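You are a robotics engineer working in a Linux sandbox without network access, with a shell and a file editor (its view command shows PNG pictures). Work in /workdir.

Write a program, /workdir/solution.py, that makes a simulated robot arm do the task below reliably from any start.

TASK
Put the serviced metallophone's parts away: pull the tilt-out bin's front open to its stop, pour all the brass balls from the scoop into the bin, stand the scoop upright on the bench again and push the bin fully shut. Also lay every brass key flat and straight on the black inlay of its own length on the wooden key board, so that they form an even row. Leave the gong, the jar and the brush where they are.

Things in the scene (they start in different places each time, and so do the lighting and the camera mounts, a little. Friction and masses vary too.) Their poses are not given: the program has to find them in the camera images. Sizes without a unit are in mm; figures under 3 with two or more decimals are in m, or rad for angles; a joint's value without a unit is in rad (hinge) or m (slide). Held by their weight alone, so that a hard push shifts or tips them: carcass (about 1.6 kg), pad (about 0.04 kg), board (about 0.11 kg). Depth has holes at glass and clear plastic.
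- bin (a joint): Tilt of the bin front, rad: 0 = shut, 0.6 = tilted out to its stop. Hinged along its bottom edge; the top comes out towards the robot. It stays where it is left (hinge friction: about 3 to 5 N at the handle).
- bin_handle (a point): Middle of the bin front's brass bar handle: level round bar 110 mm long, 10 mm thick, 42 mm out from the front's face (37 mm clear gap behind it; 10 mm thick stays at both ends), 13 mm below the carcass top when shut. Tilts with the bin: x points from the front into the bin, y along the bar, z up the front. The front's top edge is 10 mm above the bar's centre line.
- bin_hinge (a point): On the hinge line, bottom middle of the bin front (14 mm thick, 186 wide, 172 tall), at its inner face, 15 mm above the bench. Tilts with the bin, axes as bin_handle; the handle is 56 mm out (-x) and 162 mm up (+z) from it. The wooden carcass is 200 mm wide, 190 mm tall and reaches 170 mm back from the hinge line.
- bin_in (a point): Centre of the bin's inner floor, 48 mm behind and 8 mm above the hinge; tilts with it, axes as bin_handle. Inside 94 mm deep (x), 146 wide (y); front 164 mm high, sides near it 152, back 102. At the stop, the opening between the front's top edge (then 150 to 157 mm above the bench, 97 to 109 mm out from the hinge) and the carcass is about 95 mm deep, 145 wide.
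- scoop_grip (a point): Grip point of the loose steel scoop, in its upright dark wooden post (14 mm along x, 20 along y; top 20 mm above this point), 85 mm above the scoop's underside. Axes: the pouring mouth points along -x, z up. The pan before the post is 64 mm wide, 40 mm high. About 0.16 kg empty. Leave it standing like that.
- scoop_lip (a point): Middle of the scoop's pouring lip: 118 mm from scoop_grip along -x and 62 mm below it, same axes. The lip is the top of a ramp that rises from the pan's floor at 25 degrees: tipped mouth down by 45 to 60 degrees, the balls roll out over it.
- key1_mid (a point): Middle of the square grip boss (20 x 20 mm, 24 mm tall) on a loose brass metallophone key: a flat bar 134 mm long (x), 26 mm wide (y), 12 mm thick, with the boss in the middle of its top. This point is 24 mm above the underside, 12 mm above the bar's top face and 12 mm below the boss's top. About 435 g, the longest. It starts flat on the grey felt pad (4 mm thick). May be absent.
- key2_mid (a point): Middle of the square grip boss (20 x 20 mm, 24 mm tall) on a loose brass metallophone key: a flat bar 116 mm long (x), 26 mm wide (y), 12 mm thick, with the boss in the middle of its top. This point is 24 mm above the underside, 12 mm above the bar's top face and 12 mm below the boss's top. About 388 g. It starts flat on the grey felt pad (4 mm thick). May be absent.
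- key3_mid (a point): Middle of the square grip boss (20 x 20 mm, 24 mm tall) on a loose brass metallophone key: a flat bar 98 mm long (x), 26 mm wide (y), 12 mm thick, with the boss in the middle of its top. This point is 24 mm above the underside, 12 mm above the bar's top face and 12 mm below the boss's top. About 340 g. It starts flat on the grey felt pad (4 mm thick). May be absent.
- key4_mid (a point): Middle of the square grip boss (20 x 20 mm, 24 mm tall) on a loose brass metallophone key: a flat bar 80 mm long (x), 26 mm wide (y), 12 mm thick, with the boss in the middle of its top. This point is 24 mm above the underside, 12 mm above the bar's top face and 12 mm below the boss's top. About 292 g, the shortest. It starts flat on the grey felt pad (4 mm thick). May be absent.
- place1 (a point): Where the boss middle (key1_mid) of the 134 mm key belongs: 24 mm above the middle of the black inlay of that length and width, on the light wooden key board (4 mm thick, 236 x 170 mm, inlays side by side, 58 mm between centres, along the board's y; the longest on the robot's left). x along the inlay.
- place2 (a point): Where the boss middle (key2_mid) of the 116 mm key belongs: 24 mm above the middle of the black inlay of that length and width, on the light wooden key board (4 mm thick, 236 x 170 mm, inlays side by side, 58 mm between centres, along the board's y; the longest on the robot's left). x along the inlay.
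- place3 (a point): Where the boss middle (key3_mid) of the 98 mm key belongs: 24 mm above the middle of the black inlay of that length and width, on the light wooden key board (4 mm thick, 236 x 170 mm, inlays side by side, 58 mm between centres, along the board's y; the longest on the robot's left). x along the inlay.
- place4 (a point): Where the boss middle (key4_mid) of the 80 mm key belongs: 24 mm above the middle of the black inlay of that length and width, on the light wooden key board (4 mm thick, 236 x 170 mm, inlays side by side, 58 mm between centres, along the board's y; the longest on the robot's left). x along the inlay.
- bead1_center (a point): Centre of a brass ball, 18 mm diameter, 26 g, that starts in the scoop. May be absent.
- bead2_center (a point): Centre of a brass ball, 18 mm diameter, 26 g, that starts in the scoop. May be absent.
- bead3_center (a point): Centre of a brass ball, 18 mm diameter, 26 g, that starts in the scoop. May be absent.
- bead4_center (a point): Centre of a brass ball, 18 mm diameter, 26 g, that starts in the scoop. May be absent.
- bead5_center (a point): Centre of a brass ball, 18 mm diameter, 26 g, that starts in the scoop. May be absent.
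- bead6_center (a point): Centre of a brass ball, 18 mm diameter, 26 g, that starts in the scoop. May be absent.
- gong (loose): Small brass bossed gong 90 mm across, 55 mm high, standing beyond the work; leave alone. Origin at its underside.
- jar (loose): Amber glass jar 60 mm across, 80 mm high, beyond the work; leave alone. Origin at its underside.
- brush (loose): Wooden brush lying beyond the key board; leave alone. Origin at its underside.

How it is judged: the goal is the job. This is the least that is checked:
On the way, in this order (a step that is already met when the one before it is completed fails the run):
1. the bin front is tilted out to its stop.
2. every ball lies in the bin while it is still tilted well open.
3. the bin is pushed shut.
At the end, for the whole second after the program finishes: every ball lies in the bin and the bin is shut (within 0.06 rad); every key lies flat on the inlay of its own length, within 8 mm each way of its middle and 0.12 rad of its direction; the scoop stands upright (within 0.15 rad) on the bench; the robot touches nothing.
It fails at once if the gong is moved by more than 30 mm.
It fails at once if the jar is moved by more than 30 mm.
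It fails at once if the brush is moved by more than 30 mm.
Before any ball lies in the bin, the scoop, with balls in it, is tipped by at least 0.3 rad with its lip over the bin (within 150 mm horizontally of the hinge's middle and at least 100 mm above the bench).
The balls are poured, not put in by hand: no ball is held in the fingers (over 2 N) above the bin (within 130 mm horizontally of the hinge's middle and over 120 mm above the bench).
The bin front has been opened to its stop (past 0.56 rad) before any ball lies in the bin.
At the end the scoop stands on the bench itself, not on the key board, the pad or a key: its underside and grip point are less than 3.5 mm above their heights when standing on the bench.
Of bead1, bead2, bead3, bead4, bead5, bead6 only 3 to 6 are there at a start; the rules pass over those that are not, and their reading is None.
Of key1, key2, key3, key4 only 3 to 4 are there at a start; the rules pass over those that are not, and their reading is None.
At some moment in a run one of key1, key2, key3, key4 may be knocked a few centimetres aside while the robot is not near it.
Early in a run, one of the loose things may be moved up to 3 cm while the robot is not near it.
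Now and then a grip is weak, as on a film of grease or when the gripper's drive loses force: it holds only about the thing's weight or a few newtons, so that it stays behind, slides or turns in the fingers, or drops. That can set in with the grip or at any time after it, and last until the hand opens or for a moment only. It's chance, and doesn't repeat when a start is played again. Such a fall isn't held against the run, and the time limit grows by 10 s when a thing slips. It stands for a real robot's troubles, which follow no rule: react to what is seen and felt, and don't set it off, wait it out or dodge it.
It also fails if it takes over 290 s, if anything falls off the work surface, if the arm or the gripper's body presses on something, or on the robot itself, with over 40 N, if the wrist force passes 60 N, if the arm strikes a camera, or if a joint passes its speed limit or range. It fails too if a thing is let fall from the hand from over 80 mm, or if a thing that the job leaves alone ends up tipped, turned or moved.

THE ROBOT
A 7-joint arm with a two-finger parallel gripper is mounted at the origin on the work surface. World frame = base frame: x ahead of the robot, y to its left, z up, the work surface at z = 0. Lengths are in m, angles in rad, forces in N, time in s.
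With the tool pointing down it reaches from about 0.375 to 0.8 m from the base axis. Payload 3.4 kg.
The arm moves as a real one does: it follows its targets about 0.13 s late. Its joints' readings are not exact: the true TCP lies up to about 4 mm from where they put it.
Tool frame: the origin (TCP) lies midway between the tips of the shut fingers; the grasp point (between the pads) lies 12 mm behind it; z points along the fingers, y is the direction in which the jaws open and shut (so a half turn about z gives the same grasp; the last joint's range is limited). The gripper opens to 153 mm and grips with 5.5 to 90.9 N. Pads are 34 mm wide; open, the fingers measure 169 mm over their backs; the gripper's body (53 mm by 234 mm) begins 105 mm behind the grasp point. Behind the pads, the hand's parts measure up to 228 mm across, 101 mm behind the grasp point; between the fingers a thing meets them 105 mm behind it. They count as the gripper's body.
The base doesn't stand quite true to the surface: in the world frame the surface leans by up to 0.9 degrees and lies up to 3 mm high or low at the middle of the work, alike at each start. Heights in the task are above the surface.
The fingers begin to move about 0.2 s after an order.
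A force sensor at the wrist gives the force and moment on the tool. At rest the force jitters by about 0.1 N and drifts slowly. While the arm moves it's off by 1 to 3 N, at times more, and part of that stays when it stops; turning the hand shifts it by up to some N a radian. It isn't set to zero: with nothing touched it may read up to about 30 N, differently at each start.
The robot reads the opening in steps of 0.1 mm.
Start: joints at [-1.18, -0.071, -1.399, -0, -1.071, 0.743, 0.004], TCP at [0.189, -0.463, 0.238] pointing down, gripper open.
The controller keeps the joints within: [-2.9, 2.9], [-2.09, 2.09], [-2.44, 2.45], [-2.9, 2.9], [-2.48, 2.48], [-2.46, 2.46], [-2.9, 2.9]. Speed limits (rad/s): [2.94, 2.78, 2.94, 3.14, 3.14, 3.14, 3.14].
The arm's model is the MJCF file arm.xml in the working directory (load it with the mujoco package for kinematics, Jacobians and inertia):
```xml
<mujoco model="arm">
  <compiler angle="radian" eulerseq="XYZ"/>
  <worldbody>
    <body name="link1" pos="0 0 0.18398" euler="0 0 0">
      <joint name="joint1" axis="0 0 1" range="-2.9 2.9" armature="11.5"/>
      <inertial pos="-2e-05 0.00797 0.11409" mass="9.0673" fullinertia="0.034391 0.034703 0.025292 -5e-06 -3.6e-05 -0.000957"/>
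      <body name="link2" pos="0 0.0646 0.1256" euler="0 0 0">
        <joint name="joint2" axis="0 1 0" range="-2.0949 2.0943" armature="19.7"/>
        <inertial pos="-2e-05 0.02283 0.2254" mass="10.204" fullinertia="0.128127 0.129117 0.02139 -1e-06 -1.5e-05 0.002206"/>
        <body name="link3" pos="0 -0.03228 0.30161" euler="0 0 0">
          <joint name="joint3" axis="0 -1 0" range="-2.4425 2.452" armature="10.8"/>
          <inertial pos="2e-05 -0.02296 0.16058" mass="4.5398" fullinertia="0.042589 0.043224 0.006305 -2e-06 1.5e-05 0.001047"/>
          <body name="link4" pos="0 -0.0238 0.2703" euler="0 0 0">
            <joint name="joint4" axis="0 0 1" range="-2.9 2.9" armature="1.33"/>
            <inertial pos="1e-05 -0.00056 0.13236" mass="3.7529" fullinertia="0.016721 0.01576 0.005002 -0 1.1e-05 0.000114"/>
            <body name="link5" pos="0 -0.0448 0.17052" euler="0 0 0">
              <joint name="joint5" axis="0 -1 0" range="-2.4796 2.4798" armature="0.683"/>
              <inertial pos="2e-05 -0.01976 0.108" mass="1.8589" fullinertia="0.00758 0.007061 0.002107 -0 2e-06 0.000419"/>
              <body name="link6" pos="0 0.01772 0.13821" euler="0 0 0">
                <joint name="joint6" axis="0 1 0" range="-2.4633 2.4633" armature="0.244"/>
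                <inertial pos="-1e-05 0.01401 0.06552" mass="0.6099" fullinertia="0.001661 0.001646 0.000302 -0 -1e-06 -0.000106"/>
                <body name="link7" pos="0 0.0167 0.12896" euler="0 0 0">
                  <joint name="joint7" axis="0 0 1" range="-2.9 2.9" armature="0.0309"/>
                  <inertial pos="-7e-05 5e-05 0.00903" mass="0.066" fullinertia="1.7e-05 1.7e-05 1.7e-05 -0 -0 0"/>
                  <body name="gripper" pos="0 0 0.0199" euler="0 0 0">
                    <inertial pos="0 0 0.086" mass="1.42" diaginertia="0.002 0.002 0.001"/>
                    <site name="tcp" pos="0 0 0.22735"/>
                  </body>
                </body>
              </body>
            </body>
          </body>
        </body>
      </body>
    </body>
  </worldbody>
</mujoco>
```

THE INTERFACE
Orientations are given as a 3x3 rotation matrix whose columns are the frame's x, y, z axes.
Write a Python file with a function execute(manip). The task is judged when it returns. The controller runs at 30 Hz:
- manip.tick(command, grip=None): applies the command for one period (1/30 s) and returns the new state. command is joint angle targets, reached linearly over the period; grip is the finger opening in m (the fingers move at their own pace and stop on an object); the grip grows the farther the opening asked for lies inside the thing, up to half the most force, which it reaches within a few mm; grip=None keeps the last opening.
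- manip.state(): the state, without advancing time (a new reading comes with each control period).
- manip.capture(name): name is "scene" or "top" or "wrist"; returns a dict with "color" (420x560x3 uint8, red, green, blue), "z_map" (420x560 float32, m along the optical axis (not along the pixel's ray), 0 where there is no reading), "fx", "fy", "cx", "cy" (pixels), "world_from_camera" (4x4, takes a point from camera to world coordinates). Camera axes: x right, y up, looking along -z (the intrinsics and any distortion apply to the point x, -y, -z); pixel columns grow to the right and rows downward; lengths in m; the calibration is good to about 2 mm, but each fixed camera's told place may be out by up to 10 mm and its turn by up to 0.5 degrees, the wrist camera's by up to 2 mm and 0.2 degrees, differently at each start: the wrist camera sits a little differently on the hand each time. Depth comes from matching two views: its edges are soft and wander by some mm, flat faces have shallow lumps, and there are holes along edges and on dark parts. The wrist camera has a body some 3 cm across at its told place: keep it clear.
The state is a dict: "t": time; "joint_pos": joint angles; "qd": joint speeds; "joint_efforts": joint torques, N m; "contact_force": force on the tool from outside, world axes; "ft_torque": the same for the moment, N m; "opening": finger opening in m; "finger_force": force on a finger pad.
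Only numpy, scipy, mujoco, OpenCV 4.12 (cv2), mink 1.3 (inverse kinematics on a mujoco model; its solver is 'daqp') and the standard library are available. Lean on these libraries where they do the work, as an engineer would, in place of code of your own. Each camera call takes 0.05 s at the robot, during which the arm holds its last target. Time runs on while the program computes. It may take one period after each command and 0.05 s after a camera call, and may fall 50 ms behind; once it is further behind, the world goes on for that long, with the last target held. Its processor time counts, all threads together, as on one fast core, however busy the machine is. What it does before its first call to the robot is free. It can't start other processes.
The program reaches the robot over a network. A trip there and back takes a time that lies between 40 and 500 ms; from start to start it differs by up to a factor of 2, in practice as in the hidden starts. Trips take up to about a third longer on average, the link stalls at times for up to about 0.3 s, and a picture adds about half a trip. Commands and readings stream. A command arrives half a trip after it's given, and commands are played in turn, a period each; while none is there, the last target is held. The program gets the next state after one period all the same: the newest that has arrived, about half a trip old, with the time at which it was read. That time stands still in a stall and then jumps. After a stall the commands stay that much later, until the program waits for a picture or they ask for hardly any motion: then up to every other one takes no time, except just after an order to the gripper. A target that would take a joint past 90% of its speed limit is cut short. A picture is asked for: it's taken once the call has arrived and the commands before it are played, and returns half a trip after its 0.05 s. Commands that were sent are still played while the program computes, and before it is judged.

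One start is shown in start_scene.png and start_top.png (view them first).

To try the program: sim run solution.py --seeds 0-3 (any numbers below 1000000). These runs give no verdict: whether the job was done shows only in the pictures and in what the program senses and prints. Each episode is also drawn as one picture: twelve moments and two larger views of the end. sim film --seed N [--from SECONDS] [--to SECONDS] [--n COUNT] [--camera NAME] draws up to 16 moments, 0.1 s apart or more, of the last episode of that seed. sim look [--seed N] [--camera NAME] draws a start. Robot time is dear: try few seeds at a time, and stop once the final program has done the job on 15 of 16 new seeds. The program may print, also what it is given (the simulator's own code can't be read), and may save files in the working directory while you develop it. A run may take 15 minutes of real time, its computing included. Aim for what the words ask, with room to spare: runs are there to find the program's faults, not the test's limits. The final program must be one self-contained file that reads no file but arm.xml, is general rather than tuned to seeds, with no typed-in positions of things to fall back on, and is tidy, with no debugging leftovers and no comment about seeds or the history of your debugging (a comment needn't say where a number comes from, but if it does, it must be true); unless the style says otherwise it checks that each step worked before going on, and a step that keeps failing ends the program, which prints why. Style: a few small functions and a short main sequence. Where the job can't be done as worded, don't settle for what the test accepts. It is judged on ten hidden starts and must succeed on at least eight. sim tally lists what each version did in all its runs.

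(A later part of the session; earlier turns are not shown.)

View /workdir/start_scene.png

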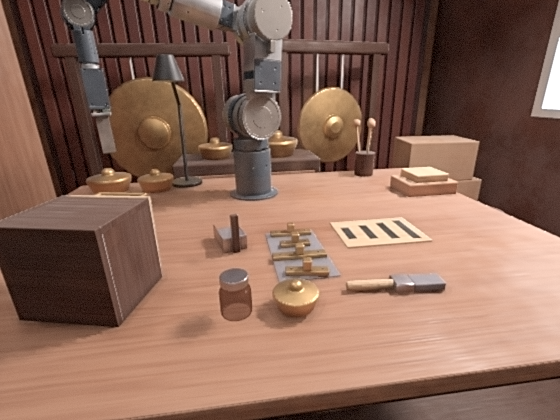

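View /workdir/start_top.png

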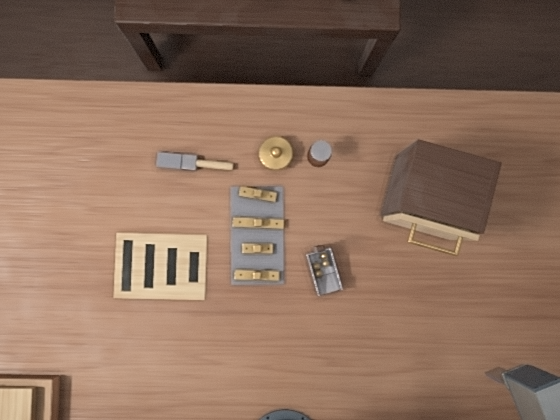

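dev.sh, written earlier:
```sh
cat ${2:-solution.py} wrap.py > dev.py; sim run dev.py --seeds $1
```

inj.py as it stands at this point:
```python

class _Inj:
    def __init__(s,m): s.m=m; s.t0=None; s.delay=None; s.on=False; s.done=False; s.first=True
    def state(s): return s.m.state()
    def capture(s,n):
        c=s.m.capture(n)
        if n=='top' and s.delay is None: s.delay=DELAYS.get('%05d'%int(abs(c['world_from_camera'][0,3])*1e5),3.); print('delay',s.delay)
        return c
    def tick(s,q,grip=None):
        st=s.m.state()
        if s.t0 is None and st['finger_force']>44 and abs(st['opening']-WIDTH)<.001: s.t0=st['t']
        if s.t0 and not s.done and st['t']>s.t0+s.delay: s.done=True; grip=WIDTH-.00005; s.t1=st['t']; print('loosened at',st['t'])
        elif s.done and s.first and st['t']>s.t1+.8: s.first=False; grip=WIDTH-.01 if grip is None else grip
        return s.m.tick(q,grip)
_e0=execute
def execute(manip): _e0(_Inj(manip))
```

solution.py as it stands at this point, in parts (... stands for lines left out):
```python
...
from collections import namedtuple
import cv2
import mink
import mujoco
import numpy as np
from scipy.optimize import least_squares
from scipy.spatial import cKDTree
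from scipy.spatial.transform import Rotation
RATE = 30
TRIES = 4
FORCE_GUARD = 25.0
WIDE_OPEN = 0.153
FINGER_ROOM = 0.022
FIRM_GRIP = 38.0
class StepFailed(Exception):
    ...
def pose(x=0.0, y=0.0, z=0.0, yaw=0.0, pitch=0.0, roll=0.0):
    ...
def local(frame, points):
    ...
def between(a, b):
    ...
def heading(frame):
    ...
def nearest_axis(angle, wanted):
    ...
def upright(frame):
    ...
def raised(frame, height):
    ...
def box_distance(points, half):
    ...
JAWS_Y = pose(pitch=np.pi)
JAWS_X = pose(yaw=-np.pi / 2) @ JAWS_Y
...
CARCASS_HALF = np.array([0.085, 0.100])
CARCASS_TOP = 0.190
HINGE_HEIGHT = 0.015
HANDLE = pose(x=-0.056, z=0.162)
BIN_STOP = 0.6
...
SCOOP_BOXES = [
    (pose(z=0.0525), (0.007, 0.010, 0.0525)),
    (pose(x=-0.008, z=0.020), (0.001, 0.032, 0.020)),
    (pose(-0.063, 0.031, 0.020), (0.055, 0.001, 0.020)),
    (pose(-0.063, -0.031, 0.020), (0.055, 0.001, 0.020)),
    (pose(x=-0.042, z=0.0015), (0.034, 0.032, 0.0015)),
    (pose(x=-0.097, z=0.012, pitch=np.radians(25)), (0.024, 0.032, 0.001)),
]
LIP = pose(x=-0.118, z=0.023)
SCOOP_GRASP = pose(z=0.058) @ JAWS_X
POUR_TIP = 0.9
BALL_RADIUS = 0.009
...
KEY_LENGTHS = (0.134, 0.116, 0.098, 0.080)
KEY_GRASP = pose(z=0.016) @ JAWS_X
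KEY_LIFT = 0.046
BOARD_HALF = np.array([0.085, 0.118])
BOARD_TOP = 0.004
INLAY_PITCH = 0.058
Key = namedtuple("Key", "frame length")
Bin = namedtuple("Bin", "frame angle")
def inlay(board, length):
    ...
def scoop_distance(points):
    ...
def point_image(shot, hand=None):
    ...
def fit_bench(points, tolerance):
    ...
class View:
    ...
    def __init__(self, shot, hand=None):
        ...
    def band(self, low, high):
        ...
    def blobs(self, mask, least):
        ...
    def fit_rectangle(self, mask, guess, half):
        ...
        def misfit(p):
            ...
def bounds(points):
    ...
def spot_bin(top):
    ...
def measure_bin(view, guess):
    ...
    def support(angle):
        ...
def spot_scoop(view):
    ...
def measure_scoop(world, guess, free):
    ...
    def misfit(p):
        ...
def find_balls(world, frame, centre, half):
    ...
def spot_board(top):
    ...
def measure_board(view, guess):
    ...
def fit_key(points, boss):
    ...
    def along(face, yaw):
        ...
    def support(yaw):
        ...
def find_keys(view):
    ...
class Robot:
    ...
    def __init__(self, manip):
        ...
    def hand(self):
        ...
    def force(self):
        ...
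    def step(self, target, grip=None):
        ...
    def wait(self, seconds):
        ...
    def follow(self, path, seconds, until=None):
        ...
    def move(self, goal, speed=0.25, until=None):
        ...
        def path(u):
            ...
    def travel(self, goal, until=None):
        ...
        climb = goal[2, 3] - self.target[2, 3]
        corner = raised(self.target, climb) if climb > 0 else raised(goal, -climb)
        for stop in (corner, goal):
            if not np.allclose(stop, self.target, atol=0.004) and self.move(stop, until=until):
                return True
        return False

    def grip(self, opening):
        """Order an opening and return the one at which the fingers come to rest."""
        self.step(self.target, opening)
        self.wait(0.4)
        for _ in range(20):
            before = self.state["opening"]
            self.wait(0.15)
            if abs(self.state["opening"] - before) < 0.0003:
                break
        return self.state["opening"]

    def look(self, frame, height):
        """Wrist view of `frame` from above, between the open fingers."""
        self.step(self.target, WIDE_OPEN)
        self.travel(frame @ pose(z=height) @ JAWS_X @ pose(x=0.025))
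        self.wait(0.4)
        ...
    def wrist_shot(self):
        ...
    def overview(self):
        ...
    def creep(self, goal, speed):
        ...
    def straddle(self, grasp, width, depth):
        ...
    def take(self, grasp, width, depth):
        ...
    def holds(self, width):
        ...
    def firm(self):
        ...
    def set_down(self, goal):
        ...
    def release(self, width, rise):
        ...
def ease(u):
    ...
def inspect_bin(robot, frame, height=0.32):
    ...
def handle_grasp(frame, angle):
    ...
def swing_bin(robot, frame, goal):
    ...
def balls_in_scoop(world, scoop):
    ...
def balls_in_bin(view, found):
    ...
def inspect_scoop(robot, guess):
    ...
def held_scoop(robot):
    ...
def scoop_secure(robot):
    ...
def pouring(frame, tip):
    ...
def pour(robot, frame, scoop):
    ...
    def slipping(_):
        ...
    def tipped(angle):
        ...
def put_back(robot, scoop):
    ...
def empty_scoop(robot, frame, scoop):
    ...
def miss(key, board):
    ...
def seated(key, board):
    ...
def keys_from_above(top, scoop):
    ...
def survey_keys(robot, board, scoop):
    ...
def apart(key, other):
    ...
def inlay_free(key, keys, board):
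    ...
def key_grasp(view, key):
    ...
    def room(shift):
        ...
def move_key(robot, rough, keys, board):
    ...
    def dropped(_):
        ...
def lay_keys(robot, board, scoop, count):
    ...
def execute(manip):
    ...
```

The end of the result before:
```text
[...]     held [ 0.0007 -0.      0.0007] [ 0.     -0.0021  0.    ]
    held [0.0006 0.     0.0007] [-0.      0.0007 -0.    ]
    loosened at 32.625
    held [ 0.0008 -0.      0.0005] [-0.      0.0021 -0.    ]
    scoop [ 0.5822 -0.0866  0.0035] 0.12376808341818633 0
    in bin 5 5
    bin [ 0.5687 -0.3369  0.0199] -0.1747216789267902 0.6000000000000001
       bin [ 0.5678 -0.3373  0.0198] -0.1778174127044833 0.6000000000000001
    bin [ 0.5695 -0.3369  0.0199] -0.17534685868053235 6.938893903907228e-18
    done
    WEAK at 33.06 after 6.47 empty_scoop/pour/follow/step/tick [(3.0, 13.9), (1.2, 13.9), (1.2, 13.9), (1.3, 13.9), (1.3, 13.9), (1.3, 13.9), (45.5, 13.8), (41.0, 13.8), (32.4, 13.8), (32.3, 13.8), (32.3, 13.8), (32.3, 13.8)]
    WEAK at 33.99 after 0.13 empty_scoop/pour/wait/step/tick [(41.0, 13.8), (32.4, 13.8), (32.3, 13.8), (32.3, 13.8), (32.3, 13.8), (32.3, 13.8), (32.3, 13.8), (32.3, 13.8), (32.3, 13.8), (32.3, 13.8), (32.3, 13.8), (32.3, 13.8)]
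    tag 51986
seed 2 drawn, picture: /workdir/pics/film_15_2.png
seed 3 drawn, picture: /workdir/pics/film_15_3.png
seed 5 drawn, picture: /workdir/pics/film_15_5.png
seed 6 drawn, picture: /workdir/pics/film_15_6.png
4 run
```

```bash
cd /workdir; python plot.py 49447 22 29 3
```

```text
22.03 [523.  -91.1 161.7] [ 26.6 -26.   -0.2] [-1.   0.2  0.6] 130.6 0.0 ur/take/straddle/travel/move/follow/step/tick
22.13 [ 536.5 -103.5  162. ] [ 17.3 -17.4  -0.4] [ 0.3  1.  -0.3] 108.9 0.0 ur/take/straddle/travel/move/follow/step/tick
22.22 [ 547.2 -113.7  161.9] [ 6.6 -7.3 -1.2] [ 2.1 -0.6  0.5] 90.4 0.0 ur/take/straddle/travel/move/follow/step/tick
22.33 [ 554.4 -121.1  161.3] [-0.5  0.1 -7.8] [ 1.  -0.6  0.3] 64.5 0.0 ur/take/straddle/travel/move/follow/step/tick
22.43 [ 554.2 -121.4  160.4] [ -0.4   0.4 -18.3] [ 0.7 -0.   1. ] 44.4 0.0 ur/take/straddle/travel/move/follow/step/tick
22.53 [ 554.  -121.1  155.1] [ -0.2   0.1 -20.2] [ 0.2 -0.8  0.5] 36.9 0.0 ur/take/straddle/travel/move/follow/step/tick
22.63 [ 553.4 -120.8  144.9] [  0.4  -0.2 -10.8] [ 0.3 -0.2  0.3] 36.1 0.0 empty_scoop/pour/take/straddle/grip/step/tick
22.72 [ 551.7 -120.3  136.4] [ 2.1 -0.7 -2.3] [-0.1  0.2 -0.7] 36.0 0.0 _scoop/pour/take/straddle/grip/wait/step/tick
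22.82 [ 551.3 -120.3  132.3] [ 2.5 -0.7  1.8] [ 0.1  0.  -0.4] 36.0 0.0 _scoop/pour/take/straddle/grip/wait/step/tick
22.93 [ 553.1 -120.6  133.4] [ 0.7 -0.3  0.7] [ 0.  -0.2 -0. ] 36.0 0.0 _scoop/pour/take/straddle/grip/wait/step/tick
23.02 [ 554.1 -120.9  134.5] [-0.3 -0.1 -0.3] [ 0.5 -0.  -0. ] 36.0 0.0 _scoop/pour/take/straddle/grip/wait/step/tick
23.12 [ 554.3 -120.9  134.6] [-0.5 -0.1 -0.5] [ 0.2 -0.  -0.1] 36.0 0.0 _scoop/pour/take/straddle/grip/wait/step/tick
23.23 [ 554.3 -120.9  134.6] [-0.5 -0.1 -0.8] [ 0.1 -0.2 -0.1] 36.0 0.0 coop/pour/take/straddle/move/follow/step/tick
23.33 [ 554.3 -120.9  134.6] [-0.5 -0.1 -3.6] [0.2 0.  0. ] 36.0 0.0 coop/pour/take/straddle/move/follow/step/tick
23.43 [ 554.4 -120.9  134.3] [-0.6 -0.1 -9.1] [ 0.3 -0.2  0.1] 36.0 0.0 coop/pour/take/straddle/move/follow/step/tick
23.53 [ 554.9 -121.   131.6] [ -1.    0.  -12.7] [-0.   0.3  0.4] 36.0 0.0 coop/pour/take/straddle/move/follow/step/tick
23.63 [ 554.3 -120.9  126.1] [ -0.5  -0.1 -11.1] [-0.8 -0.3  0.1] 36.0 0.0 coop/pour/take/straddle/move/follow/step/tick
23.72 [ 553.6 -120.7  120.6] [ 0.2 -0.2 -6.5] [-0.7 -0.1 -0.5] 36.0 0.0 coop/pour/take/straddle/move/follow/step/tick
23.83 [ 552.8 -120.6  114.6] [ 1.1 -0.4 -0.5] [ 0.5 -0.1 -1.1] 36.0 0.0 empty_scoop/pour/take/straddle/wait/step/tick
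23.93 [ 552.9 -120.6  113.3] [ 0.9 -0.4  0.8] [ 0.1 -0.1 -0.2] 36.0 0.0 empty_scoop/pour/take/straddle/wait/step/tick
24.03 [ 553.4 -120.7  113.5] [ 0.4 -0.3  0.6] [-0.1 -0.2 -0.2] 36.0 0.0 empty_scoop/pour/take/straddle/wait/step/tick
24.12 [ 553.6 -120.7  113.7] [ 0.2 -0.2 -1.6] [ 0.2 -0.5 -0. ] 36.0 0.0 oop/pour/take/straddle/creep/follow/step/tick
24.23 [ 553.9 -120.9  113.8] [-0.1 -0.1 -3.7] [-0.2 -0.2 -0.2] 36.0 0.0 oop/pour/take/straddle/creep/follow/step/tick
24.32 [ 554.8 -121.1  113.5] [-0.9  0.1 -5.4] [ 0.2 -0.1  0.2] 36.0 0.0 oop/pour/take/straddle/creep/follow/step/tick
24.42 [ 554.7 -121.1  111.9] [-0.9  0.1 -5.8] [ 0.4 -0.2  0. ] 36.0 0.0 oop/pour/take/straddle/creep/follow/step/tick
24.53 [ 554.  -121.   108.8] [-0.2  0.  -4.7] [ 0.  -0.3 -0.3] 36.0 0.0 oop/pour/take/straddle/creep/follow/step/tick
24.63 [ 553.8 -120.9  106.3] [ 0.1 -0.1 -4.2] [ 0.4 -0.1 -0.5] 36.0 0.0 oop/pour/take/straddle/creep/follow/step/tick
24.73 [ 553.8 -121.   104.3] [ 0.1 -0.1 -4.2] [ 0.3 -0.1 -0.1] 36.0 0.0 oop/pour/take/straddle/creep/follow/step/tick
24.82 [ 553.9 -121.   102.6] [-0.  -0.  -4.5] [ 0.6 -0.1 -0.1] 36.0 0.0 oop/pour/take/straddle/creep/follow/step/tick
24.93 [ 553.9 -121.   100.6] [-0.  -0.  -4.5] [ 0.3 -0.  -0.2] 36.0 0.0 oop/pour/take/straddle/creep/follow/step/tick
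25.02 [ 553.9 -121.    98.8] [-0.  -0.  -4.6] [ 0.3 -0.1  0.3] 36.0 0.0 oop/pour/take/straddle/creep/follow/step/tick
25.13 [ 553.9 -121.    96.4] [ 0.  -0.1 -4.3] [ 0.3 -0.5  0.5] 36.0 0.0 oop/pour/take/straddle/creep/follow/step/tick
25.23 [ 553.9 -121.    94.5] [ 0.  -0.1 -4.4] [ 0.5 -0.4 -0.1] 36.0 0.0 oop/pour/take/straddle/creep/follow/step/tick
25.32 [ 553.9 -121.    92.6] [ 0.  -0.1 -4.4] [ 0.2 -0.  -0. ] 36.0 0.0 oop/pour/take/straddle/creep/follow/step/tick
25.43 [ 553.9 -121.    90.4] [ 0.  -0.1 -4.3] [ 0.4 -0.1  0.2] 36.0 0.0 oop/pour/take/straddle/creep/follow/step/tick
25.52 [ 553.9 -121.    88.5] [ 0.  -0.1 -4.4] [ 0.3 -0.  -0.2] 36.0 0.0 oop/pour/take/straddle/creep/follow/step/tick
25.63 [ 553.9 -121.    86.4] [ 0.  -0.1 -4.3] [ 0.3  0.  -0. ] 36.0 0.0 oop/pour/take/straddle/creep/follow/step/tick
25.73 [ 554.  -121.    84.4] [ 0.  -0.1 -4.3] [ 0.3 -0.   0.3] 36.0 0.0 oop/pour/take/straddle/creep/follow/step/tick
25.83 [ 554.  -121.    82.4] [ 0.  -0.1 -4.3] [ 0.  -0.2 -0. ] 36.0 0.0 oop/pour/take/straddle/creep/follow/step/tick
25.93 [ 554.  -121.    80.4] [ 0.  -0.1 -4.3] [-0.  0.  0.] 36.0 0.0 oop/pour/take/straddle/creep/follow/step/tick
26.02 [ 554.  -121.    78.6] [ 0.  -0.1 -4.4] [ 0.2 -0.2  0.1] 36.0 0.0 oop/pour/take/straddle/creep/follow/step/tick
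26.13 [ 554.  -121.    76.4] [ 0.  -0.1 -4.3] [0.3 0.2 0.4] 36.0 0.0 oop/pour/take/straddle/creep/follow/step/tick
26.23 [ 554.  -121.    74.4] [ 0.  -0.1 -4.3] [0.5 0.1 0. ] 36.0 0.0 oop/pour/take/straddle/creep/follow/step/tick
26.32 [ 554.  -121.    72.6] [ 0.  -0.1 -4.4] [0.3 0.1 0.1] 36.0 0.0 oop/pour/take/straddle/creep/follow/step/tick
26.43 [ 554.  -121.    70.6] [-0.  -0.1 -4.5] [ 0.7 -0.  -0.2] 36.0 0.0 oop/pour/take/straddle/creep/follow/step/tick
26.53 [ 554.1 -121.    68.4] [-0.  -0.1 -4.3] [0.4 0.1 0. ] 36.0 0.0 oop/pour/take/straddle/creep/follow/step/tick
26.63 [ 554.  -121.    66.4] [ 0.  -0.  -4.3] [ 0.3  0.2 -0.1] 36.0 0.0 oop/pour/take/straddle/creep/follow/step/tick
26.73 [ 554.  -121.    64.4] [ 0.  -0.1 -4.3] [ 0.2 -0.1  0.1] 36.0 0.0 oop/pour/take/straddle/creep/follow/step/tick
26.83 [ 554.1 -121.1   62.4] [ 0.  -0.  -2.3] [ 0.  -0.1  0.1] 36.0 0.0 empty_scoop/pour/take/straddle/wait/step/tick
26.93 [ 553.9 -121.    60.6] [ 0.1 -0.  -0.4] [0.2 0.2 0.2] 36.0 0.0 empty_scoop/pour/take/straddle/wait/step/tick
27.03 [ 553.7 -121.    59.8] [ 0.4 -0.   0.3] [ 0.3 -0.1 -0.1] 36.0 0.0 empty_scoop/pour/take/straddle/wait/step/tick
27.13 [ 553.8 -121.1   59.8] [0.2 0.  0.3] [ 0.6 -0.1  0.1] 36.0 0.0 empty_scoop/pour/take/grip/wait/step/tick
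27.23 [ 553.8 -121.1   59.9] [ 0.2 -0.   0.3] [0.6 0.  0.2] 36.0 0.0 empty_scoop/pour/take/grip/wait/step/tick
27.33 [ 553.8 -121.1   59.9] [ 0.2 -0.   0.3] [0.3 0.  0. ] 35.7 0.0 empty_scoop/pour/take/grip/wait/step/tick
27.43 [ 553.8 -121.1   59.8] [0.2 0.  0.3] [ 0.5 -0.2 -0.1] 20.5 0.0 empty_scoop/pour/take/grip/wait/step/tick
27.45 [ 553.8 -121.1   59.9] [ 0.2 -0.   0.3] [0.4 0.1 0.1] 17.2 0.0 empty_scoop/pour/take/grip/wait/step/tick
27.45 [ 553.8 -121.1   59.9] [ 0.2 -0.   0.3] [0.4 0.1 0.1] 17.2 0.0 empty_scoop/pour/release/grip/step/tick
27.73 [ 553.9 -121.1   59.9] [0.1 0.  0.3] [ 0.  -0.2 -0.7] 13.8 45.4 empty_scoop/pour/release/grip/wait/step/tick
27.83 [ 553.9 -121.1   59.8] [0.1 0.  0.3] [-0.1 -0.  -0.7] 13.8 45.4 empty_scoop/pour/release/grip/wait/step/tick
27.93 [ 553.9 -121.1   59.9] [0.1 0.  0.3] [ 0.  -0.  -1.2] 13.8 45.4 empty_scoop/pour/release/grip/wait/step/tick
28.02 [ 554.  -121.1   59.9] [0.1 0.  0.2] [ 0.2 -0.1  0.4] 16.4 0.0 empty_scoop/pour/release/grip/wait/step/tick
28.13 [ 554.1 -121.1   60. ] [-0.1  0.1  0.1] [ 0.1 -0.1  0.1] 33.0 0.0 empty_scoop/pour/release/grip/wait/step/tick
28.23 [ 554.2 -121.2   60.1] [-0.1  0.1  0. ] [ 0.2 -0.3 -0.1] 35.7 0.0 empty_scoop/pour/release/grip/wait/step/tick
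28.33 [ 554.2 -121.1   60.1] [-0.1  0.1  0. ] [ 0.2 -0.1 -0.1] 36.0 0.0 empty_scoop/pour/release/grip/wait/step/tick
28.43 [ 554.2 -121.1   60.1] [-0.1  0.1  0. ] [0.4 0.1 0. ] 36.0 0.0 empty_scoop/pour/release/grip/wait/step/tick
28.52 [ 554.2 -121.1   60.1] [-0.1  0.1  1.1] [ 0.2 -0.2 -0.2] 36.0 0.0 mpty_scoop/pour/release/move/follow/step/tick
28.62 [ 554.2 -121.1   60.1] [-0.1  0.1  6.9] [ 0.  -0.1 -0.3] 36.0 0.0 mpty_scoop/pour/release/move/follow/step/tick
28.72 [ 554.6 -121.2   60.9] [-0.6  0.2 18.1] [ 0.5 -0.3 -0.8] 36.0 0.0 mpty_scoop/pour/release/move/follow/step/tick
28.82 [ 553.6 -121.    65. ] [ 0.5 -0.  30.8] [-0.6 -0.2 -0.7] 36.0 0.0 mpty_scoop/pour/release/move/follow/step/tick
28.93 [ 553.1 -120.9   76.6] [ 1.  -0.1 37.8] [-0.1 -0.8 -1.3] 36.0 0.0 mpty_scoop/pour/release/move/follow/step/tick
```

```bash
cd /workdir; cat > e3.py <<'E'
exec(open('ed.py').read())
cut("    def grip(","    def look",'''    def grip(self, opening):
        """Order an opening and wait until the fingers have reached it or press on something."""
        closing = opening < self.state["opening"]
        self.step(self.target, opening)
        for _ in range(2 * RATE):
            if abs(self.state["opening"] - opening) < 0.001 or closing and self.firm():
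                break
            self.step(self.target)
        self.wait(0.1)

''')
save()
E
python e3.py; sed -i 's/grip=WIDTH-.00005/grip=WIDTH+.002/' inj.py
(cat solution.py; echo "WIDTH=.014;DELAYS={'49736':1.6,'50993':2.9,'51986':4.6,'49447':9.3}
def lay_keys(*a): pass
"; cat inj.py) > inj_sol.py; sh dev.sh 2,3,5,6 inj_sol.py
```

```text
seed 2: ran (73.48 s, 2.34 s of it while the program computed)
  peaks (forces smoothed over 0.04 s; joint_speed as a share of its limit): {'wrist_N': 12.77, 'joint_speed': 0.56}
  printed:
    delay 1.6
    bin [ 0.5556 -0.3314  0.0183] -0.262039212229896 0.07000000000000002
       bin [ 0.5549 -0.3318  0.0182] -0.26671216975461914 0.07000000000000002
    bin [ 0.5558 -0.3318  0.0184] -0.2619115494764712 0.6000000000000001
    scoop [ 0.5881 -0.1185  0.0021] -0.12696458405796687 6
    held [0.0007 0.     0.0008] [ 0.     -0.0038 -0.    ]
    loosened at 27.3
    scoop [ 0.5845 -0.1106  0.002 ] -0.04290741504470414 6
    held [ 0.0005 -0.      0.0011] [ 0.     -0.0028  0.    ]
    held [0.0006 0.     0.0011] [ 0.     -0.0008  0.    ]
    held [ 0.0005 -0.      0.001 ] [ 0.     -0.0009  0.    ]
    scoop [ 0.5865 -0.1103  0.0021] -0.04139020045878464 0
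    in bin 6 6
    bin [ 0.5559 -0.3316  0.0184] -0.2618262543331671 0.6000000000000001
       bin [ 0.5555 -0.3318  0.0182] -0.2674352283068294 0.6000000000000001
    bin [ 0.5579 -0.3327  0.0183] -0.2587788343193095 0.0050000000000000044
    done
    WEAK at 27.6 after 1.93 empty_scoop/pour/travel/move/follow/step/tick [(0.0, 14.8), (0.0, 15.9), (0.0, 16.0), (0.0, 16.0), (0.0, 16.0), (0.0, 16.0), (0.0, 16.0), (0.0, 5.5), (0.0, 4.0), (0.0, 4.0)]
    tag 49736
seed 3: ran (35.85 s, 0.83 s of it while the program computed)
  peaks (forces smoothed over 0.04 s; joint_speed as a share of its limit): {'wrist_N': 5.46, 'joint_speed': 0.59}
  printed:
    delay 2.9
    bin [ 0.5457 -0.3489  0.0195] -0.11648538951539672 0.010000000000000009
       bin [ 0.5448 -0.3494  0.0193] -0.1188781749668549 0.010000000000000009
    bin [ 0.5458 -0.3493  0.0194] -0.11414716188776645 0.6000000000000001
    scoop [ 0.5619 -0.0925  0.0032] 0.15675517316377835 5
    held [0.0007 0.     0.0006] [-0.      0.0019  0.    ]
    loosened at 28.65
    stopped: the scoop is not standing on the bench
    WEAK at 28.95 after 3.22 empty_scoop/pour/travel/move/follow/step/tick [(0.0, 14.8), (3.7, 16.0), (3.7, 16.0), (0.9, 16.0), (0.5, 16.0), (0.0, 16.0), (0.0, 16.0), (0.0, 5.2), (0.0, 4.0), (0.0, 4.0), (0.0, 4.0), (0.0, 4.0)]
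    tag 50993
seed 5: ran (63.32 s, 2.37 s of it while the program computed)
  peaks (forces smoothed over 0.04 s; joint_speed as a share of its limit): {'wrist_N': 12.84, 'joint_speed': 0.54}
  printed:
    delay 9.3
    bin [ 0.5812 -0.3078  0.0181] -0.20879699742838514 0.0050000000000000044
       bin [ 0.5805 -0.3083  0.0177] -0.2108046787852528 0.0050000000000000044
    bin [ 0.5811 -0.3077  0.018 ] -0.2081510725861649 0.5950000000000001
    scoop [ 0.5544 -0.1213  0.0021] -0.26153458360789605 6
    held [ 0.001  -0.      0.0004] [-0.      0.0048 -0.    ]
    held [ 0.0006 -0.      0.0005] [ 0.     -0.0042 -0.    ]
    loosened at 35.5667
    held [ 0.0026 -0.     -0.0071] [-0.     0.079 -0.   ]
    scoop [ 0.5556 -0.121   0.0021] -0.25683755766432553 0
    in bin 6 6
    bin [ 0.5806 -0.3115  0.018 ] -0.17757648098546472 0.5950000000000001
       bin [ 0.5802 -0.312   0.0178] -0.18168779158448398 0.6000000000000001
    bin [ 0.5834 -0.3129  0.018 ] -0.1725921249082951 0.010000000000000009
    done
    WEAK at 35.88 after 9.63 empty_scoop/pour/follow/step/tick [(0.0, 14.4), (0.9, 15.9), (1.6, 16.0), (1.4, 16.0), (1.3, 16.0), (0.8, 16.0), (0.9, 15.1), (44.8, 13.8), (44.8, 13.8), (44.8, 13.8), (44.8, 13.8), (44.8, 13.8)]
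    tag 49447
seed 6: ran (60.85 s, 1.95 s of it while the program computed)
  peaks (forces smoothed over 0.04 s; joint_speed as a share of its limit): {'wrist_N': 15.53, 'joint_speed': 0.58}
  printed:
    delay 4.6
    bin [ 0.5684 -0.3366  0.0199] -0.17819456437570458 0.12000000000000002
       bin [ 0.5675 -0.3373  0.0198] -0.17890792517908863 0.11500000000000002
    bin [ 0.5687 -0.3369  0.0199] -0.17663260505129066 0.6000000000000001
    scoop [ 0.5798 -0.0877  0.0035] 0.11913847967522224 5
    held [0.0007 0.     0.0006] [ 0.      0.0005 -0.    ]
    held [0.0007 0.     0.0007] [-0.     -0.0001 -0.    ]
    loosened at 29.8667
    held [ 0.0012  0.     -0.0037] [ 0.     -0.0223  0.    ]
    scoop [ 0.5827 -0.0871  0.0035] 0.12415155441163012 0
    in bin 5 5
    bin [ 0.5688 -0.3371  0.0199] -0.17686979837280647 0.6000000000000001
       bin [ 0.568  -0.3372  0.0198] -0.1798056130701583 0.6000000000000001
    bin [ 0.5697 -0.3373  0.0199] -0.17449986412496046 6.938893903907228e-18
    done
    WEAK at 30.17 after 4.92 empty_scoop/pour/follow/step/tick [(0.0, 14.8), (0.2, 15.9), (0.2, 16.0), (0.2, 16.0), (0.4, 16.0), (0.8, 16.0), (2.3, 16.0), (44.6, 14.1), (44.9, 13.8), (44.9, 13.8), (44.9, 13.8), (45.5, 13.8)]
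    tag 51986
seed 2 drawn, picture: /workdir/pics/film_19_2.png
seed 3 drawn, picture: /workdir/pics/film_19_3.png
seed 5 drawn, picture: /workdir/pics/film_19_5.png
seed 6 drawn, picture: /workdir/pics/film_19_6.png
4 run
```

```bash
cd /workdir; sim film --seed 3 --from 28.8 --to 31 --n 12 --camera scene
```

View /workdir/pics/film_19_3.png

```text
picture: /workdir/pics/part_0_3.png
```

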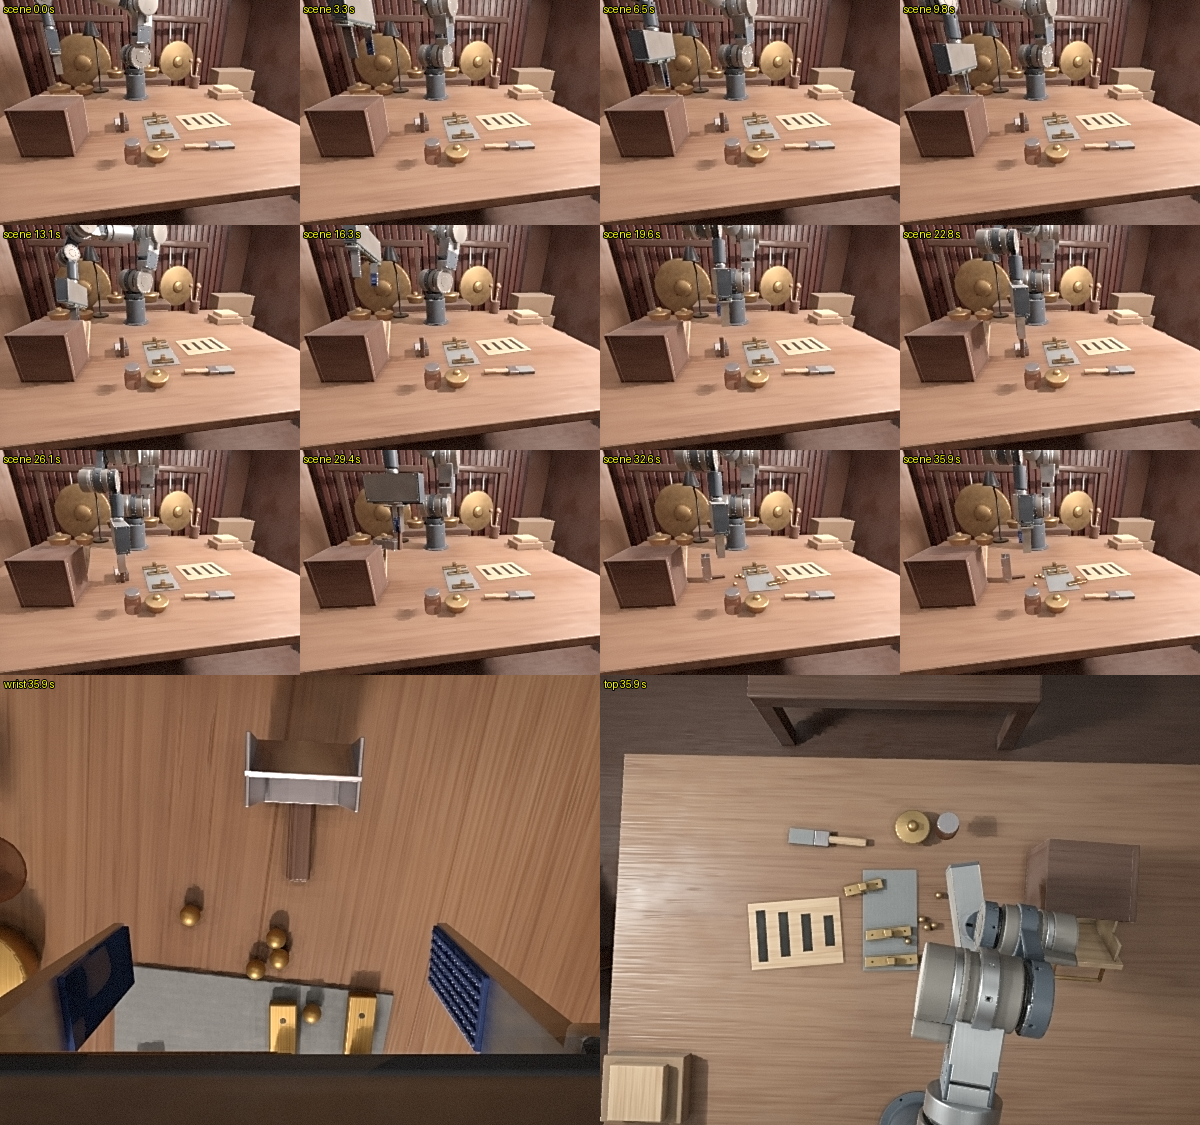

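```bash
cd /workdir; time sh dev.sh 10-19 | grep -v -e '^    held' -e '^    board' -e '^       bin' -e drawn
```

```text
seed 10: ran (133.1 s, 3.48 s of it while the program computed)
  peaks (forces smoothed over 0.04 s; joint_speed as a share of its limit): {'wrist_N': 16.01, 'joint_speed': 0.57}
  printed:
    bin [ 0.5925 -0.3387  0.0185] -0.24482357487771658 0.060000000000000026
    bin [ 0.5916 -0.3383  0.0185] -0.24634855681031353 0.6000000000000001
    scoop [ 0.5374 -0.0957  0.0023] -0.031514280911677475 5
    scoop [ 0.542  -0.0948  0.0022] -0.021455292047624152 0
    in bin 5 5
    bin [ 0.5916 -0.3383  0.0185] -0.24598890260062267 0.6000000000000001
    bin [ 0.5941 -0.3391  0.0185] -0.24526884669231416 -0.004999999999999994
    key 0.134 [0.5706 0.0944 0.005 ] 1.5881500083486582 [ 0.0025 -0.0038] 0.0
    key 0.116 [0.473  0.0721 0.0053] 1.542233612744658 [ 0.0025 -0.0042] 0.008
    key 0.098 [0.645  0.0979 0.0048] 1.7369285565605 [ 0.002  -0.0041] 0.0
    key 0.08 [0.5044 0.0875 0.005 ] 1.656333712317735 [ 0.0023 -0.004 ] 0.0
    done
    tag 52161
seed 11: ran (125.57 s, 3.38 s of it while the program computed)
  peaks (forces smoothed over 0.04 s; joint_speed as a share of its limit): {'wrist_N': 13.27, 'joint_speed': 0.57}
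  printed:
    bin [ 0.549  -0.3165  0.0177] -0.285876490355742 0.015000000000000013
    bin [ 0.5493 -0.3168  0.0177] -0.2827923597379163 0.6000000000000001
    scoop [ 0.6029 -0.0986  0.0017] 0.28043193031648067 6
    scoop [ 0.604  -0.0978  0.0017] 0.2897889686453718 0
    in bin 6 6
    bin [ 0.5492 -0.317   0.0176] -0.2823864734842844 0.6000000000000001
    bin [ 0.5546 -0.3194  0.0176] -0.2778627693276004 0.02500000000000001
    bin [ 0.5572 -0.3199  0.0176] -0.2790427081088485 6.938893903907228e-18
    key 0.134 [0.4238 0.077  0.005 ] 1.567714479901633 [-0.002  -0.0033] 0.0
    key 0.116 [0.5622 0.085  0.0046] 1.563339620585033 [-0.0019 -0.0033] 0.0
    key 0.08 [0.6978 0.1053 0.0004] 1.650833210050565 [-0.0023 -0.0037] 0.0
    done
    WEAK at 99.8 after 2.0 lay_keys/move_key/move/follow/step [(38.3, 19.8), (45.4, 19.8), (45.4, 19.8), (45.4, 19.8), (45.4, 19.8), (45.5, 19.8), (45.4, 19.8), (45.5, 19.8), (45.4, 19.8), (45.4, 19.8), (45.4, 19.8), (45.5, 19.8)]
    tag 48928
seed 12: ran (132.3 s, 3.61 s of it while the program computed)
  peaks (forces smoothed over 0.04 s; joint_speed as a share of its limit): {'wrist_N': 18.02, 'joint_speed': 0.57}
  printed:
    bin [ 0.5556 -0.2963  0.0198] -0.24458441436974998 0.04000000000000001
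    bin [ 0.5557 -0.2963  0.0199] -0.2404754737863544 0.6000000000000001
    scoop [ 0.5436 -0.0809  0.0037] 0.24949858980804018 6
    scoop [ 0.5467 -0.0798  0.0037] 0.24485407094340494 0
    in bin 6 6
    bin [ 0.5557 -0.2964  0.0199] -0.23841422905978374 0.6000000000000001
    bin [ 0.5574 -0.2972  0.0198] -0.23797730764988986 6.938893903907228e-18
    key 0.134 [0.5052 0.0971 0.0066] 1.67691297030161 [ 0.0023 -0.0036] -0.008
    key 0.116 [0.4786 0.0986 0.0066] 1.6719182132896293 [ 0.0024 -0.0034] 0.0
    key 0.098 [0.6329 0.0998 0.0063] 1.5025549050877511 [ 0.0028 -0.0034] 0.0
    key 0.08 [0.5657 0.0948 0.0066] 1.5795136447392573 [ 0.0025 -0.0033] 0.0
    done
    tag 50199
seed 13: ran (142.62 s, 4.0 s of it while the program computed)
  peaks (forces smoothed over 0.04 s; joint_speed as a share of its limit): {'wrist_N': 19.06, 'joint_speed': 0.57}
  printed:
    bin [ 0.5836 -0.3036  0.0186] -0.21248649302188 0.0050000000000000044
    bin [ 0.5836 -0.3036  0.0186] -0.21542358961122426 0.6000000000000001
    scoop [ 0.6062 -0.083   0.0023] 0.2514296716567727 3
    scoop [ 0.6076 -0.0827  0.0024] 0.25370107560532934 0
    in bin 3 3
    bin [ 0.5836 -0.3036  0.0186] -0.2163864236201387 0.6000000000000001
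    bin [ 0.5875 -0.3054  0.0186] -0.2083470488575409 0.02000000000000001
    bin [ 0.5903 -0.3051  0.0186] -0.21285373641296515 -0.004999999999999994
    key 0.134 [0.5912 0.151  0.0051] 1.6472809429006403 [-0.0008 -0.0051] 0.0
    key 0.116 [0.5101 0.0823 0.0058] 1.7289770267627997 [-0.0013 -0.0059] 0.0
    key 0.098 [0.6526 0.0861 0.0054] 1.7780224557354871 [-0.0016 -0.006 ] 0.0
    key 0.08 [0.4443 0.0767 0.0059] 1.6901700823340697 [-0.0012 -0.0059] 0.0
    done
    WEAK at 117.34 after 2.04 lay_keys/move_key/move/follow/step [(30.3, 19.8), (45.4, 19.8), (45.4, 19.8), (45.4, 19.8), (45.4, 19.8), (45.4, 19.8), (45.4, 19.8), (45.4, 19.8), (45.5, 19.8), (45.5, 19.8), (45.4, 19.8), (45.4, 19.8)]
    tag 51873
seed 14: ran (132.63 s, 3.12 s of it while the program computed)
  peaks (forces smoothed over 0.04 s; joint_speed as a share of its limit): {'wrist_N': 17.95, 'joint_speed': 0.59}
  printed:
    bin [ 0.5818 -0.3481  0.0193] -0.030671509420318432 0.07500000000000002
    bin [ 0.5814 -0.348   0.0194] -0.031160251525718653 0.5950000000000001
    scoop [ 0.5727 -0.0921  0.0029] -0.010153140828592718 6
    scoop [ 0.5754 -0.0912  0.0029] -0.008223372671875303 0
    in bin 6 6
    bin [ 0.5816 -0.3478  0.0194] -0.03104295752431764 0.6000000000000001
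    bin [ 0.5855 -0.3492  0.0194] -0.02412762023630773 0.015000000000000013
    key 0.098 [0.4344 0.0822 0.0061] 1.7508081879531208 [ 0.0018 -0.0047] 0.0
    key 0.116 [0.5047 0.091  0.0059] 1.6761930015199908 [ 0.0021 -0.0046] 0.0
    key 0.098 [0.4344 0.0825 0.0061] 1.748820498637711 [ 0.0019 -0.0046] 0.0
    key 0.08 [0.614  0.1195 0.0056] 1.5326121248515936 [ 0.0024 -0.0041] 0.0
    done
    WEAK at 72.97 after 0.55 lay_keys/move_key/move/follow/step [(33.0, 19.8), (45.4, 19.8), (45.4, 19.8), (45.4, 19.8), (45.5, 19.8), (45.5, 19.8), (45.4, 19.8), (45.4, 19.8), (45.5, 19.8), (45.5, 19.8), (45.5, 19.8), (45.5, 19.8)]
    tag 51508
seed 15: ran (117.63 s, 2.78 s of it while the program computed)
  peaks (forces smoothed over 0.04 s; joint_speed as a share of its limit): {'wrist_N': 16.3, 'joint_speed': 0.57}
  printed:
    bin [ 0.5805 -0.3001  0.019 ] -0.27829417466266704 0.06500000000000002
    bin [ 0.5801 -0.3003  0.0191] -0.2744625592504832 0.5950000000000001
    scoop [ 0.5388 -0.0941  0.0028] -0.013967453381640883 3
    scoop [ 0.5438 -0.0933  0.0029] -0.010873385093769035 0
    in bin 3 3
    bin [ 0.5802 -0.2999  0.0191] -0.27438573146097156 0.5950000000000001
    bin [ 0.5829 -0.301   0.019 ] -0.2749216197865028 -0.004999999999999994
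    key 0.134 [0.4264 0.0906 0.006 ] 1.6851497199248469 [ 0.0019 -0.0008] 0.0
    key 0.116 [0.4957 0.0885 0.0059] 1.3321567519947877 [ 0.0029 -0.0004] 0.0
    key 0.08 [0.6345 0.044  0.006 ] 1.6367267016093145 [ 0.0016 -0.0013] 0.0
    done
    tag 49412
seed 16: ran (116.87 s, 2.83 s of it while the program computed)
  peaks (forces smoothed over 0.04 s; joint_speed as a share of its limit): {'wrist_N': 19.15, 'joint_speed': 0.57}
  printed:
    bin [ 0.5706 -0.2999  0.0192] -0.18652100734203933 0.07500000000000002
    bin [ 0.5709 -0.3003  0.0192] -0.1859985603378197 0.6000000000000001
    scoop [ 0.5232 -0.1025  0.003 ] -0.26153257084176423 3
    scoop [ 0.526  -0.1024  0.003 ] -0.26074458178880855 0
    in bin 3 3
    bin [ 0.5711 -0.3     0.0191] -0.18670907891917546 0.6000000000000001
    bin [ 0.5723 -0.301   0.0191] -0.18265254296877673 -0.004999999999999994
    key 0.116 [0.4433 0.0854 0.0064] 1.5422224920549883 [ 0.    -0.003] 0.0
    key 0.098 [0.5159 0.086  0.0062] 1.5941773807626158 [-0.0002 -0.0032] 0.0
    key 0.08 [0.6567 0.0975 0.006 ] 1.5207731372567284 [ 0.     -0.0031] 0.0
    done
    PEAK 40.28 21 empty_scoop/pour/release/grip/step
    PEAK 111.08 20 lay_keys/move_key/release/grip/step
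    tag 49248
seed 17: ran (128.94 s, 3.78 s of it while the program computed)
  peaks (forces smoothed over 0.04 s; joint_speed as a share of its limit): {'wrist_N': 20.88, 'joint_speed': 0.58}
  printed:
    bin [ 0.5832 -0.349   0.0195] -0.18413378921432666 0.02500000000000001
    bin [ 0.5837 -0.3494  0.0195] -0.1839361959099913 0.6000000000000001
    scoop [ 0.5579 -0.0962  0.0032] 0.14611661778789267 4
    scoop [ 0.5602 -0.0956  0.0032] 0.15112446214414887 0
    in bin 4 4
    bin [ 0.5835 -0.3496  0.0195] -0.18020879057585587 0.6000000000000001
    bin [ 0.5849 -0.3508  0.0194] -0.17529319362839071 -0.004999999999999994
    key 0.116 [0.4411 0.0869 0.0067] 1.4632581586717675 [-0.0002 -0.0037] 0.0
    key 0.116 [0.4414 0.0882 0.0066] 1.4601377264057036 [-0.0002 -0.0038] 0.0
    key 0.08 [0.6516 0.0926 0.006 ] 1.612353311975065 [-0.0009 -0.004 ] 0.0
    key 0.098 [0.5234 0.0959 0.0062] 1.691281761456386 [-0.0008 -0.0041] 0.0
    done
    PEAK 40.12 21 empty_scoop/pour/release/grip/step
    WEAK at 72.27 after 0.19 lay_keys/move_key/move/follow/step [(34.1, 19.8), (10.4, 19.9), (10.4, 19.9), (10.4, 19.9), (10.4, 19.9), (10.4, 19.9), (0.0, 28.9), (0.0, 41.2), (0.0, 42.0), (0.0, 42.0), (0.0, 42.0), (0.0, 42.0)]
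    tag 52023
seed 18: ran (116.09 s, 2.6 s of it while the program computed)
  peaks (forces smoothed over 0.04 s; joint_speed as a share of its limit): {'wrist_N': 14.72, 'joint_speed': 0.55}
  printed:
    bin [ 0.5633 -0.3061  0.0191] -0.26876588249213607 0.11500000000000002
    bin [ 0.5634 -0.3062  0.0192] -0.26846184477805074 0.6000000000000001
    scoop [ 0.5742 -0.0955  0.0029] -0.00685311084775223 5
    scoop [ 0.5769 -0.095   0.0029] -0.004645957023926916 0
    in bin 5 5
    bin [ 0.5635 -0.3061  0.0192] -0.26863763516195727 0.6000000000000001
    bin [ 0.5647 -0.3068  0.0191] -0.26654165943516017 6.938893903907228e-18
    key 0.134 [0.5686 0.0829 0.0061] 1.3368533771807138 [ 0.0016 -0.0038] 0.0
    key 0.116 [0.6149 0.0449 0.0063] 1.4414011676057963 [ 0.0011 -0.0043] 0.0
    key 0.098 [0.4985 0.0888 0.006 ] 1.3353326080338221 [ 0.0017 -0.0034] 0.0
    done
    tag 50627
seed 19: ran (116.17 s, 2.21 s of it while the program computed)
  peaks (forces smoothed over 0.04 s; joint_speed as a share of its limit): {'wrist_N': 15.0, 'joint_speed': 0.56}
  printed:
    bin [ 0.5651 -0.2949  0.0181] -0.27542093605352314 0.03500000000000002
    bin [ 0.5651 -0.295   0.0181] -0.27328674310646217 0.6000000000000001
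    scoop [ 0.5885 -0.0978  0.0021] -0.10562416182880066 4
    scoop [ 0.5918 -0.0978  0.0021] -0.09813705291350568 0
    in bin 4 4
    bin [ 0.5652 -0.295   0.0182] -0.2724487561460662 0.6000000000000001
    bin [ 0.5672 -0.2958  0.0181] -0.2739591907445708 -0.004999999999999994
    key 0.134 [0.5047 0.0878 0.0052] 1.5888724854147434 [ 0.0012 -0.0061] 0.0
    key 0.116 [0.6451 0.0913 0.0047] 1.4035077437463221 [ 0.0015 -0.0061] 0.0
    key 0.098 [0.3931 0.0756 0.0014] 1.5603582448701625 [ 0.0009 -0.006 ] 0.0
    done
    tag 52007
10 run

real	6m41.535s
user	0m0.059s
sys	0m0.004s
```

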